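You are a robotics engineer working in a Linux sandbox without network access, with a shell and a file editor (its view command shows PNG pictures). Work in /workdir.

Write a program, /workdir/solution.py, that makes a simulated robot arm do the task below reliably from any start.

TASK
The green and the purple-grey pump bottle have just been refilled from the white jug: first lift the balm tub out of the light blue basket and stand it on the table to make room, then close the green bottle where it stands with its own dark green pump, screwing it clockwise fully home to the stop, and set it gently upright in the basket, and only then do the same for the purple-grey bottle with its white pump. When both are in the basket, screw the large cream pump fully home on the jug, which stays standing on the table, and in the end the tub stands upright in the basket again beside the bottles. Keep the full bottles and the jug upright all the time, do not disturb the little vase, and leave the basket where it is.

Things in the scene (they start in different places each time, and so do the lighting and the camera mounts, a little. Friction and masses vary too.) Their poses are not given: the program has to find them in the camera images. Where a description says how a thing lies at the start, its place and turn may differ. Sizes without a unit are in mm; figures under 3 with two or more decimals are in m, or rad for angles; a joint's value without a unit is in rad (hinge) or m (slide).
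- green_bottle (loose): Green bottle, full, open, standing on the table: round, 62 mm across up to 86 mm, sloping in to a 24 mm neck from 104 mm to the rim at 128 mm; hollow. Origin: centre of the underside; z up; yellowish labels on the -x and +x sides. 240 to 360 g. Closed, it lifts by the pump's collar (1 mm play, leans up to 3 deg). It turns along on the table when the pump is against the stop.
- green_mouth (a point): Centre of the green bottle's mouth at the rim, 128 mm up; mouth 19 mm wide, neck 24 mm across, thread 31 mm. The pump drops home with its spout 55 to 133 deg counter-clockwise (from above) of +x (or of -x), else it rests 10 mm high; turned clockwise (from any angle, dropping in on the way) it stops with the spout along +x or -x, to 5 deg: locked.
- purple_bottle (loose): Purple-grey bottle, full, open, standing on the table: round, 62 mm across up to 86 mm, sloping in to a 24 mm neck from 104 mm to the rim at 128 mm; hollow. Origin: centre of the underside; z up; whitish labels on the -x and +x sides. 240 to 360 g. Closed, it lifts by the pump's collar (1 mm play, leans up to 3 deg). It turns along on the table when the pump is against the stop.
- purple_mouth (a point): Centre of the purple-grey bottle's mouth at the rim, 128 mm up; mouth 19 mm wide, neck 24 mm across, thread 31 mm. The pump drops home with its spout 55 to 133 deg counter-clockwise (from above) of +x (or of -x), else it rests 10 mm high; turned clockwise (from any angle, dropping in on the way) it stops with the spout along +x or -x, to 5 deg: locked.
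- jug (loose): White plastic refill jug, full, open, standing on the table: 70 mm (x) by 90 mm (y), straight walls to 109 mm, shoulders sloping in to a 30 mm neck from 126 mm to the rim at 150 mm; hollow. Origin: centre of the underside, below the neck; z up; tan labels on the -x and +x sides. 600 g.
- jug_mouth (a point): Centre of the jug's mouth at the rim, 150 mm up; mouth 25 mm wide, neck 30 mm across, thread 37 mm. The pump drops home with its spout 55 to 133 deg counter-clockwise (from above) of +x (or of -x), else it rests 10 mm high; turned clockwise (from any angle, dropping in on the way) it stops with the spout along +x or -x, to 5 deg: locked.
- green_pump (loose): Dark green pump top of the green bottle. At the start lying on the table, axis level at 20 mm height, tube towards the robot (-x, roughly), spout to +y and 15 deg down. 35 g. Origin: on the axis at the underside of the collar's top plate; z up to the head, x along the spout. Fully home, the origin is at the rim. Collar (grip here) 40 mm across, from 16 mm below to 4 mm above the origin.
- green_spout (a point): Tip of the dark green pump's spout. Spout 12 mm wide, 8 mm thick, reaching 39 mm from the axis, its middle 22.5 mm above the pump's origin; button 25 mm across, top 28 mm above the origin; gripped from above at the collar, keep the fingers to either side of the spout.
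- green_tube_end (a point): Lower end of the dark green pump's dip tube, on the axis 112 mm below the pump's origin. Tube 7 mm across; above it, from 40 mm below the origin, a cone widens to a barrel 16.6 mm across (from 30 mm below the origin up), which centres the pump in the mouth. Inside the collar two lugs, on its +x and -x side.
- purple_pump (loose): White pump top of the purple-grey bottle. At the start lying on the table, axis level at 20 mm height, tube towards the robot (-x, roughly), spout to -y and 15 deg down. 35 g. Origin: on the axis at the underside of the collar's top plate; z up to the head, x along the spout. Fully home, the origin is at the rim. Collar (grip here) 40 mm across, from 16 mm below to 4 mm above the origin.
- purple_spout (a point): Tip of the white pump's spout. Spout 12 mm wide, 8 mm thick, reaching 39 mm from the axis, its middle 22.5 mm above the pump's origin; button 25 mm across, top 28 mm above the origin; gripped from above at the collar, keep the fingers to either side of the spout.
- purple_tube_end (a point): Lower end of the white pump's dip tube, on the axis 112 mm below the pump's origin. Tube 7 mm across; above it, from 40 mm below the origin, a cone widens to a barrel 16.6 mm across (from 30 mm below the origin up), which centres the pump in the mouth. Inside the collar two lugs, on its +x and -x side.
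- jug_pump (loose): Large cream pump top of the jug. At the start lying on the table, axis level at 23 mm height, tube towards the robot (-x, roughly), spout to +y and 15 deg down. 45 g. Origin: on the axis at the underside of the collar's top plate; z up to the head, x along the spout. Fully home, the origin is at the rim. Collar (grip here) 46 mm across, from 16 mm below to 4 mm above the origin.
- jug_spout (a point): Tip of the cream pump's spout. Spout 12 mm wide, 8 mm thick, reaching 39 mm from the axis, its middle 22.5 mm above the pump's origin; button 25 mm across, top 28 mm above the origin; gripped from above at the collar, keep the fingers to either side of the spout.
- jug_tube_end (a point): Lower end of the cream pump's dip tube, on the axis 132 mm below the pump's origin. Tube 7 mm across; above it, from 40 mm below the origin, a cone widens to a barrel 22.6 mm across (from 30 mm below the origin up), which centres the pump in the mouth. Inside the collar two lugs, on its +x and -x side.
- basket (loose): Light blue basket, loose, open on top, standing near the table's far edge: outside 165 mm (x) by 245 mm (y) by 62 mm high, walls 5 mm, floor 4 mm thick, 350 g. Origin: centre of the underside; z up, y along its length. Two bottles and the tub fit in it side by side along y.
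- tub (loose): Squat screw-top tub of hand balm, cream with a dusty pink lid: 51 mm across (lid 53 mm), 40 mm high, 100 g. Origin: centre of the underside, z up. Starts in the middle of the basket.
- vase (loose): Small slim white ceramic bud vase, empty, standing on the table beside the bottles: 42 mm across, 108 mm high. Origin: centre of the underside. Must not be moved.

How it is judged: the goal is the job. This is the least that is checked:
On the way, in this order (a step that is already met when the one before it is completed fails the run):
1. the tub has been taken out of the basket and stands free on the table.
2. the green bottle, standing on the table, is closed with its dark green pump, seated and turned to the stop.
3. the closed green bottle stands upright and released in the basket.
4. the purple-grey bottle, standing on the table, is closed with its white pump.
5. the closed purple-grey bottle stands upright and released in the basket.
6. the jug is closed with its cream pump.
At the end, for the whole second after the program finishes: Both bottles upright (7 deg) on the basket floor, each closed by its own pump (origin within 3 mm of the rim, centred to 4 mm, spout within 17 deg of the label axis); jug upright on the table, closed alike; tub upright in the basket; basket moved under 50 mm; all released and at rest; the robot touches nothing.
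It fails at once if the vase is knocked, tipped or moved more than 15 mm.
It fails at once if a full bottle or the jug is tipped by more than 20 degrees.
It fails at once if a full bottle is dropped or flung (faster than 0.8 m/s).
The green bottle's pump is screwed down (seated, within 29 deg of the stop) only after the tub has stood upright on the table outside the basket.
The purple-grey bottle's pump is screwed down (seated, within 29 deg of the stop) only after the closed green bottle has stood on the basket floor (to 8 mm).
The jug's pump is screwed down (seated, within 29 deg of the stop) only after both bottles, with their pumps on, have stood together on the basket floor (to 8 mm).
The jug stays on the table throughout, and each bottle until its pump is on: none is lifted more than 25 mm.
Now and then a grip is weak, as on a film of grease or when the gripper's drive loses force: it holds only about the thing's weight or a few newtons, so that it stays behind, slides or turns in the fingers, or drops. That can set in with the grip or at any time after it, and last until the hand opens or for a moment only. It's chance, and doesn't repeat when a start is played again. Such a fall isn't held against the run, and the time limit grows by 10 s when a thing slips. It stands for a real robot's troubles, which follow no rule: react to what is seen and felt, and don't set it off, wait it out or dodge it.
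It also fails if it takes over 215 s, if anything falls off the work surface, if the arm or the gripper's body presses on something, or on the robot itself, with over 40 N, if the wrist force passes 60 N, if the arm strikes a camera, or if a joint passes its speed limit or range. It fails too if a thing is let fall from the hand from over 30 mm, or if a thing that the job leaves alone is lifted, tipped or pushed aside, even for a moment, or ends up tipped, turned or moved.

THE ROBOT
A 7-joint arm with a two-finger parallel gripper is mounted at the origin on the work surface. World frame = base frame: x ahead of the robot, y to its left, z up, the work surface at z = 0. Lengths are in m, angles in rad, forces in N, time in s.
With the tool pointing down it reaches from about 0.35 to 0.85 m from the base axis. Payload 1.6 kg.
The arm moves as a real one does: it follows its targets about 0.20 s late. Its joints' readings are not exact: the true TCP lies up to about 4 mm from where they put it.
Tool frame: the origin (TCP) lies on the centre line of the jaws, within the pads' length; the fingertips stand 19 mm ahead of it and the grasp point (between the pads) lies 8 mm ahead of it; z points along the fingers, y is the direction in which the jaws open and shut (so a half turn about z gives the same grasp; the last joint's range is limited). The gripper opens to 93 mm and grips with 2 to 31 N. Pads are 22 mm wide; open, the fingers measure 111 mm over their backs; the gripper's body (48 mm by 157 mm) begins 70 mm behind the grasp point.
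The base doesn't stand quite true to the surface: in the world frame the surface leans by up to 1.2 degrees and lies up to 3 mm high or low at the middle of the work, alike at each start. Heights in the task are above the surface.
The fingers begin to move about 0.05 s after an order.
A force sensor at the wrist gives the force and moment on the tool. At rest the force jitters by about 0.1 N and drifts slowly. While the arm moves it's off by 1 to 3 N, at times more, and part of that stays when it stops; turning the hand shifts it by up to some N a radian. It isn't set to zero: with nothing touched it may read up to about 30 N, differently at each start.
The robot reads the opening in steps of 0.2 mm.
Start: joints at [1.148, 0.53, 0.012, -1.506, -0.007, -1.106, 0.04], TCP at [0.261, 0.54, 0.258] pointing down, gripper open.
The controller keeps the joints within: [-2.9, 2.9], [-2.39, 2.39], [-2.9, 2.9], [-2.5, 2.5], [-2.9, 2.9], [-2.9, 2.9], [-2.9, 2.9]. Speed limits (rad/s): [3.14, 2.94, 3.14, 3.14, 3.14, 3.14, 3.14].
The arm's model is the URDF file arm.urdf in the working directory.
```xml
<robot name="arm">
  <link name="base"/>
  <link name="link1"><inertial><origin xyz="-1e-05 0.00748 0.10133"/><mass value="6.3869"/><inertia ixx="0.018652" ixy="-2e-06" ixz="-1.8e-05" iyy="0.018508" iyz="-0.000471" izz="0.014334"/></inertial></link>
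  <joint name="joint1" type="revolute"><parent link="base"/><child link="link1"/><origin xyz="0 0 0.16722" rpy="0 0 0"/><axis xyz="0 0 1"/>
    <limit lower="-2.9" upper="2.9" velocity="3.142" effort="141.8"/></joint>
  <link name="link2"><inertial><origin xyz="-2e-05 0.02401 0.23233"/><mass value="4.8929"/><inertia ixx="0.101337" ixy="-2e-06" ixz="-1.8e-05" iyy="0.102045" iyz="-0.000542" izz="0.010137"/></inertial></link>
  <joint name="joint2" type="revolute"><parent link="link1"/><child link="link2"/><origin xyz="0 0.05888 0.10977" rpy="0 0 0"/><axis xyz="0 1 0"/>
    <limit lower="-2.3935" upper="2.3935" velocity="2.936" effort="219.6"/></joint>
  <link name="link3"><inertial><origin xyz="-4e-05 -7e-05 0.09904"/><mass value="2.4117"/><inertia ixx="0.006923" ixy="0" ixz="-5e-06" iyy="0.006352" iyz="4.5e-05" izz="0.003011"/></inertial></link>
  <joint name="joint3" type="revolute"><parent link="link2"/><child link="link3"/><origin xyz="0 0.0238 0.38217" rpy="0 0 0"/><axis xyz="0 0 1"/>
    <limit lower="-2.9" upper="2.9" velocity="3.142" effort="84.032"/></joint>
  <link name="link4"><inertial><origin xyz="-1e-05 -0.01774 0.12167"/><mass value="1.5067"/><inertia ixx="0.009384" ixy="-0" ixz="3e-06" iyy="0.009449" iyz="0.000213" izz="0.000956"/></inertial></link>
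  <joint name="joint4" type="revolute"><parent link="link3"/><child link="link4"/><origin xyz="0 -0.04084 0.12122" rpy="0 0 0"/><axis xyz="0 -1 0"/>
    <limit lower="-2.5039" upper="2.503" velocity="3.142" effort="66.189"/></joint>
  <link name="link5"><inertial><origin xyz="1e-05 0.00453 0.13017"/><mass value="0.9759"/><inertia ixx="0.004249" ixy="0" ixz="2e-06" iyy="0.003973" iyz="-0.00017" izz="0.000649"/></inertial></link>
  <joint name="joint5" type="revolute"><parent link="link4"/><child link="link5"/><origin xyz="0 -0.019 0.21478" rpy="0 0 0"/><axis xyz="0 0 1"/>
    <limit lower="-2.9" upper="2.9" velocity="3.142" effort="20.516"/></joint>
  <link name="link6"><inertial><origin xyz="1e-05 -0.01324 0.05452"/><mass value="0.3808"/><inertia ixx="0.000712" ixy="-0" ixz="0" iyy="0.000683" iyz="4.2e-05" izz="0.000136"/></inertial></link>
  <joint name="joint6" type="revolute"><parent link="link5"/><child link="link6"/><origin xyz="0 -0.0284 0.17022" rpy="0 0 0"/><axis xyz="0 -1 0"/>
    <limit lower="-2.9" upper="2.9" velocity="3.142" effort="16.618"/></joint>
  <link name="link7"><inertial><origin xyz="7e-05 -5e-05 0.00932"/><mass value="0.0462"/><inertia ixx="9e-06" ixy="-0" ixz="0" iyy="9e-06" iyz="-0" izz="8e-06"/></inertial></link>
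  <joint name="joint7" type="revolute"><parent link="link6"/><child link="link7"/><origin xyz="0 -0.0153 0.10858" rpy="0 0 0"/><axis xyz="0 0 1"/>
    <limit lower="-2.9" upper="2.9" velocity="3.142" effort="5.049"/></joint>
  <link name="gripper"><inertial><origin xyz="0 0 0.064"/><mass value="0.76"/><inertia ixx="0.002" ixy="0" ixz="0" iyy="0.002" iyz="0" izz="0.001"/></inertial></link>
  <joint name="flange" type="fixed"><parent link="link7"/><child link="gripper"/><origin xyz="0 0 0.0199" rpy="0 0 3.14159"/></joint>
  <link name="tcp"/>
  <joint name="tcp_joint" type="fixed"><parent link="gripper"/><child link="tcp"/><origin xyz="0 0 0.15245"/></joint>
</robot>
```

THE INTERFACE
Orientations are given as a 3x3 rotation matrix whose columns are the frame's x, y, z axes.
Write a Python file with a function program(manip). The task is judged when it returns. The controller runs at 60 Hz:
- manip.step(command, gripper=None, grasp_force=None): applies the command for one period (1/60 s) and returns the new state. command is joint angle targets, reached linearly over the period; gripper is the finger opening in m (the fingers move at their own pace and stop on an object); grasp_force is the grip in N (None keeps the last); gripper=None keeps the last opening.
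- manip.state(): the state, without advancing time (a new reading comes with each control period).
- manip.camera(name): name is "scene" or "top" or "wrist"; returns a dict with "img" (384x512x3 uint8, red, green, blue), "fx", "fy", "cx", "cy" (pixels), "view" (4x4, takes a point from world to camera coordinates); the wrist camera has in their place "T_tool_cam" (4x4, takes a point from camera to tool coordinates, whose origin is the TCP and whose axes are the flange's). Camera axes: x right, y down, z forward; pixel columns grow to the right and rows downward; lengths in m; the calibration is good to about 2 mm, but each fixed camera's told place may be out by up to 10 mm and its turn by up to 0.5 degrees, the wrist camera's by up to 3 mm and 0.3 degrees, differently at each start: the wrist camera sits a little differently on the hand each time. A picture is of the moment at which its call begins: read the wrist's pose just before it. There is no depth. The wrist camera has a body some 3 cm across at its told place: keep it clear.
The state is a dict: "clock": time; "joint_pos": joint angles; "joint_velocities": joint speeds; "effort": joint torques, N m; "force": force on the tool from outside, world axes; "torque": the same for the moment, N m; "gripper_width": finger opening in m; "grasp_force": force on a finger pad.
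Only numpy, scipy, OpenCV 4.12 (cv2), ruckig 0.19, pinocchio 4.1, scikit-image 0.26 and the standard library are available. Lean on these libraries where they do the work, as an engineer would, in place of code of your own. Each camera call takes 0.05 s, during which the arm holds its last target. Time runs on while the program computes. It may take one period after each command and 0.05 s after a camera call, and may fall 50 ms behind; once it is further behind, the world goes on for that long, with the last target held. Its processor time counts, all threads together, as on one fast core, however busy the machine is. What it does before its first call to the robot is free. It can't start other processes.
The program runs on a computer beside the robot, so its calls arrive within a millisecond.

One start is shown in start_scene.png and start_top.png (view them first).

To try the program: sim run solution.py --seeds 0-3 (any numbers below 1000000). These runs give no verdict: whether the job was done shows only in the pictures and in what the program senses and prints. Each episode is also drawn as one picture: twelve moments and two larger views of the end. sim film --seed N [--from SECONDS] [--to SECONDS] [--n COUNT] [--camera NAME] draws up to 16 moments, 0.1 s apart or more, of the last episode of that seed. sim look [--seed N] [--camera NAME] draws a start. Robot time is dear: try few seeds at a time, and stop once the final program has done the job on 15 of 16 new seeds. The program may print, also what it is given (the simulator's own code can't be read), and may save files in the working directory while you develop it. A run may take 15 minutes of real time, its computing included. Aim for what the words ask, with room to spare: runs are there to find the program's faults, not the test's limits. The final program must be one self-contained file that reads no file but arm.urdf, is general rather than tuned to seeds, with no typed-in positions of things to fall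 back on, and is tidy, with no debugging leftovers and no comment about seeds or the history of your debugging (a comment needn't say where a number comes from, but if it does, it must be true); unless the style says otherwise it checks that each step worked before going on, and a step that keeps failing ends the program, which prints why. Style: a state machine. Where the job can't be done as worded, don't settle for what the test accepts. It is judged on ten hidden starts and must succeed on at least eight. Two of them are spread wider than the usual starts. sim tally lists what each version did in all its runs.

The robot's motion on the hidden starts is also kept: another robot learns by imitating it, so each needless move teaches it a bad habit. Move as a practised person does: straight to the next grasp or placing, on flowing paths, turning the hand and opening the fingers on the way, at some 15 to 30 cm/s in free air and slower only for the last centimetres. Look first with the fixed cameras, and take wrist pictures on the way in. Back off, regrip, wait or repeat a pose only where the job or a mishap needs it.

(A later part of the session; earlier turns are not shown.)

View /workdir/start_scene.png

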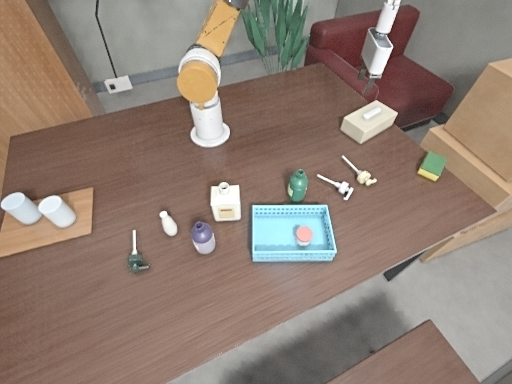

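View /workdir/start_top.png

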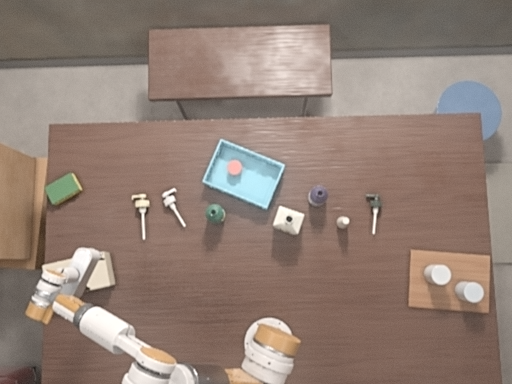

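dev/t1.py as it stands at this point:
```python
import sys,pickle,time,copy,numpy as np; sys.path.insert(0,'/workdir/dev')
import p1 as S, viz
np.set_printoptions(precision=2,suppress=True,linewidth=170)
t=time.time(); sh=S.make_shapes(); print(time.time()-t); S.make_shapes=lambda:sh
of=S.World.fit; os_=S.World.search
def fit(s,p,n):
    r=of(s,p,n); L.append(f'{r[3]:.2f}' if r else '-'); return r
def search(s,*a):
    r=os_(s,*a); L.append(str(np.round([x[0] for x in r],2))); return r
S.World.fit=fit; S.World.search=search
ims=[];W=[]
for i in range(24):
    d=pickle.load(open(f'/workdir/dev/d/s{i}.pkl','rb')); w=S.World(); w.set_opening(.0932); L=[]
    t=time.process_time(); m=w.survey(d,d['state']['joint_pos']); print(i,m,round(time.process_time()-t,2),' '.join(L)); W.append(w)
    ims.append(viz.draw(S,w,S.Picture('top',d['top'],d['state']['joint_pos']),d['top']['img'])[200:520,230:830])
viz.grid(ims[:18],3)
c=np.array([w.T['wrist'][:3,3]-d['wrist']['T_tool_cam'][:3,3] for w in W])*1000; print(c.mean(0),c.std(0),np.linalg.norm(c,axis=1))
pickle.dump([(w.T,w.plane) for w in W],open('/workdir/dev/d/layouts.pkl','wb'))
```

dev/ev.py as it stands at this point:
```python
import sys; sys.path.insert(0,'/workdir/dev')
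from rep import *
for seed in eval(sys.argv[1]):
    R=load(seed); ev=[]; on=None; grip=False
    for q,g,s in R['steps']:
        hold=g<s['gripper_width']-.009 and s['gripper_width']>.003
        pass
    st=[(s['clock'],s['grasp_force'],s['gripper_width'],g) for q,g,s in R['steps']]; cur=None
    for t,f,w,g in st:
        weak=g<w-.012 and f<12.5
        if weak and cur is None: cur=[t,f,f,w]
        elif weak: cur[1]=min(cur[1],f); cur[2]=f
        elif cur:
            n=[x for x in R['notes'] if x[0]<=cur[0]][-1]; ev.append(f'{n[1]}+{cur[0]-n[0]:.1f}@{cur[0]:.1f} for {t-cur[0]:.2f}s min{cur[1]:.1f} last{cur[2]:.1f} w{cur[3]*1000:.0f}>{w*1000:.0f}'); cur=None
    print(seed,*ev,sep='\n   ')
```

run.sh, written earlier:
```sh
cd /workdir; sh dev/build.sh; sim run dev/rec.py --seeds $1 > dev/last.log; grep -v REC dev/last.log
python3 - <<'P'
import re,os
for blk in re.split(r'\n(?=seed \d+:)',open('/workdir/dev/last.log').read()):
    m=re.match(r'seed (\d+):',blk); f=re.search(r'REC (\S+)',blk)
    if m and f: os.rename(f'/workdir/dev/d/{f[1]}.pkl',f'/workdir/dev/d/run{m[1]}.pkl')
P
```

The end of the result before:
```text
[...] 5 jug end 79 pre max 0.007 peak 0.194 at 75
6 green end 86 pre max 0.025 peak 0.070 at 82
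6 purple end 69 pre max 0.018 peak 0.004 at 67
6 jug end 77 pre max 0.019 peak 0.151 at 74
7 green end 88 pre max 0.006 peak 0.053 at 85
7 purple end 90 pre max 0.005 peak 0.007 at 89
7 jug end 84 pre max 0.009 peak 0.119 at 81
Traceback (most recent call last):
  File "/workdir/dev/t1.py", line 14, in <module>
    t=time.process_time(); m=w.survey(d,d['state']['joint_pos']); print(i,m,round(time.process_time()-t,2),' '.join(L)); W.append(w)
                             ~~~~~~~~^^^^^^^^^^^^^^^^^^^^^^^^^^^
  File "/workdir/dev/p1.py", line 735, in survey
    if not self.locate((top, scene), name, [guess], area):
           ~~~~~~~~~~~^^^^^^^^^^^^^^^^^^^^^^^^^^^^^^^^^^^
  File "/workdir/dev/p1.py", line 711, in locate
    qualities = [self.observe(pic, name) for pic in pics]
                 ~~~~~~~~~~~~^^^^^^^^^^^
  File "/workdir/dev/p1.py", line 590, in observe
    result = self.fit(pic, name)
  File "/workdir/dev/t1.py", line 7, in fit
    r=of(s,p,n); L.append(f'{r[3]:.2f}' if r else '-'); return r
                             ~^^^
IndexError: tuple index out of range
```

```bash
cd /workdir; sed -i 's/r\[3\]:.2f/r[0]:.2f/' dev/t1.py; OMP_NUM_THREADS=1 python3 dev/t1.py > dev/a.log; cut -c1-230 dev/a.log | sed -n '2,3p;14,17p;22,23p;26p'; grep -c None dev/a.log; sh dev/run.sh 8-11 | grep -v drawn; python3 dev/ev.py 'range(8,12)'
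```

```text
0 None 0.67 [0.69 0.5  0.49] 0.91 0.83 0.62 0.83 0.62 0.82 [0.63] 0.94 0.73 [0.66] 0.65 0.73 [0.64] 0.82 0.81 [0.68] 0.86 0.86 [0.64] 0.83 0.77 [0.71] 0.80 0.69 [0.59] 0.64 0.57 [0.68] 0.82 0.84 0.64 0.55
1 None 0.53 [0.68] 0.91 0.81 [0.58] 0.90 0.75 [0.65] 0.81 0.63 [0.6] 0.69 0.63 [0.7] 0.79 0.77 [0.61] 0.85 0.68 [0.67] 0.82 0.68 [0.59] 0.62 0.64 [0.67] 0.86 0.81 0.64 0.56
12 None 0.59 [0.68 0.49 0.49] 0.89 0.82 0.46 0.82 0.49 0.82 [0.58] 0.95 0.73 [0.63] 0.72 0.54 [0.58] 0.81 0.64 [0.7] 0.78 0.81 [0.53] 0.76 0.74 [0.65] 0.75 0.72 [0.59] 0.64 0.56 [0.46 0.33] 0.74 0.85 0.30 0.33 0.52 0.69
13 None 0.52 [0.69] 0.91 0.84 [0.57] 0.92 0.82 [0.6] 0.72 0.65 [0.55] 0.80 0.51 [0.78] 0.92 0.82 [0.65] 0.81 0.65 [0.69] 0.76 0.77 [0.5] 0.58 0.55 [0.66] 0.79 0.85 0.70 0.62
14 None 0.61 [0.62 0.46 0.46] 0.87 0.93 0.59 0.37 0.28 0.43 [0.55] 0.85 0.78 [0.64] 0.79 0.59 [0.56] 0.74 0.77 [0.73] 0.87 0.79 [0.64] 0.85 0.76 [0.72] 0.79 0.73 [0.54] 0.60 0.64 [0.3  0.27 0.26] 0.46 0.89 0.15 0.17 0.17 0.15 0.62
15 None 0.63 [0.62 0.46 0.46] 0.87 0.94 0.15 0.48 0.54 0.93 [0.58] 0.89 0.73 [0.6] 0.82 0.71 [0.58] 0.78 0.72 [0.7] 0.89 0.80 [0.6] 0.79 0.76 [0.6  0.43] 0.76 0.77 0.59 0.54 [0.55] 0.67 0.58 [0.37 0.36 0.3 ] 0.61 0.90 0.32 0.09 0.
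20 None 0.57 [0.63 0.46 0.46] 0.92 0.88 0.61 0.86 0.59 0.86 [0.56] 0.95 0.79 [0.64] 0.78 0.55 [0.61] 0.72 0.54 [0.75] 0.83 0.81 [0.59] 0.85 0.74 [0.61] 0.84 0.79 [0.59] 0.67 0.60 [0.54] 0.81 0.69 0.60 0.73
21 None 0.57 [0.59 0.46 0.44] 0.86 0.93 0.28 0.48 0.46 0.36 [0.63] 0.91 0.42 [0.57] 0.59 0.63 [0.57] 0.79 0.58 [0.73] 0.85 0.82 [0.74] 0.82 0.75 [0.67] 0.81 0.75 [0.57] 0.63 0.58 [0.6] 0.83 0.89 0.52 0.72
[-0.13  0.    0.32] [1.2  0.88 1.16] [0.98 2.   1.63 0.81 2.79 2.66 1.22 0.98 1.12 1.77 2.19 1.78 1.11 1.84 1.66 3.1  1.13 2.63 1.95 2.29 0.41 1.43 1.63 3.34]
24
seed 8: ran (63.43 s, 0.61 s of it while the program computed)
  peaks (forces smoothed over 0.04 s; joint_speed as a share of its limit): {'wrist_N': 7.09, 'joint_speed': 0.61}
  printed:
    screw green angle 74.2630352554881 felt [78.2] 83.71922411157367 20.475
    screw purple angle 102.46041181703207 felt [112.] 117.54000577679494 37.0667
    screw jug angle 80.83672901102828 felt [80.4] 88.43648299642051 54.1083
    Done after 62.1 s.
seed 9: ran (64.77 s, 0.27 s of it while the program computed)
  peaks (forces smoothed over 0.04 s; joint_speed as a share of its limit): {'wrist_N': 8.73, 'joint_speed': 0.6}
  printed:
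    screw green angle 101.47502758670288 felt [106.] 111.59876176129542 19.65
    screw purple angle 108.24073215747423 felt [110.] 115.89573541093769 36.5667
    screw jug angle 86.18472496643047 felt [87.1] 94.20681485784948 55.3167
    Done after 63.5 s.
seed 10: ran (71.68 s, 0.32 s of it while the program computed)
  peaks (forces smoothed over 0.04 s; joint_speed as a share of its limit): {'wrist_N': 12.29, 'joint_speed': 0.62}
  printed:
    screw green angle 93.43685367995248 felt [97.1] 102.60368030535089 20.6667
    screw purple angle 83.45387638542093 felt [84.3] 91.17330526187126 37.8333
    53.7 s: screw (jug_pump): the grip gave way
    screw jug angle 50.12617542155634 felt [] 63.68328124845377 58.25
    58.2 s: screw (jug_pump): the stop was not felt where it should be
    screw jug angle 2.1337148470184997 felt [] 15.715744503751191 62.0833
    Done after 70.4 s.
    survey@0.0 grip_tub@0.4 stand_tub@4.4 pick_pump@7.1 insert_pump@10.3 grip_collar@15.8 screw@18.5 stow_bottle@20.7 pick_pump@23.9 insert_pump@27.6 grip_collar@33.1 screw@35.8 stow_bottle@37.8 pick_pump@41.7 insert_pump@45.0 grip_collar@49.9 screw@52.9 recover@53.7 find@53.9 grip_collar@54.8 screw@56.4 recover@58.2 find@58.5 grip_collar@59.4 screw@61.1 grip_tub@62.3 stand_tub@65.0 finish@69.3
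seed 11: ran (63.66 s, 0.33 s of it while the program computed)
  peaks (forces smoothed over 0.04 s; joint_speed as a share of its limit): {'wrist_N': 11.73, 'joint_speed': 0.62}
  printed:
    screw green angle 95.14161167280074 felt [97.2] 102.70859824003576 19.575
    screw purple angle 78.27694962179184 felt [82.] 87.35337934020274 36.4583
    screw jug angle 107.95237979386744 felt [110.3] 115.88411655683869 54.575
    Done after 62.4 s.
4 run
8
   screw+0.7@35.3 for 0.12s min2.3 last2.3 w40>40
9
10
   stand_tub+2.5@6.9 for 0.07s min6.6 last6.6 w53>53
   screw+0.1@53.0 for 0.70s min0.9 last1.0 w46>46
11
```

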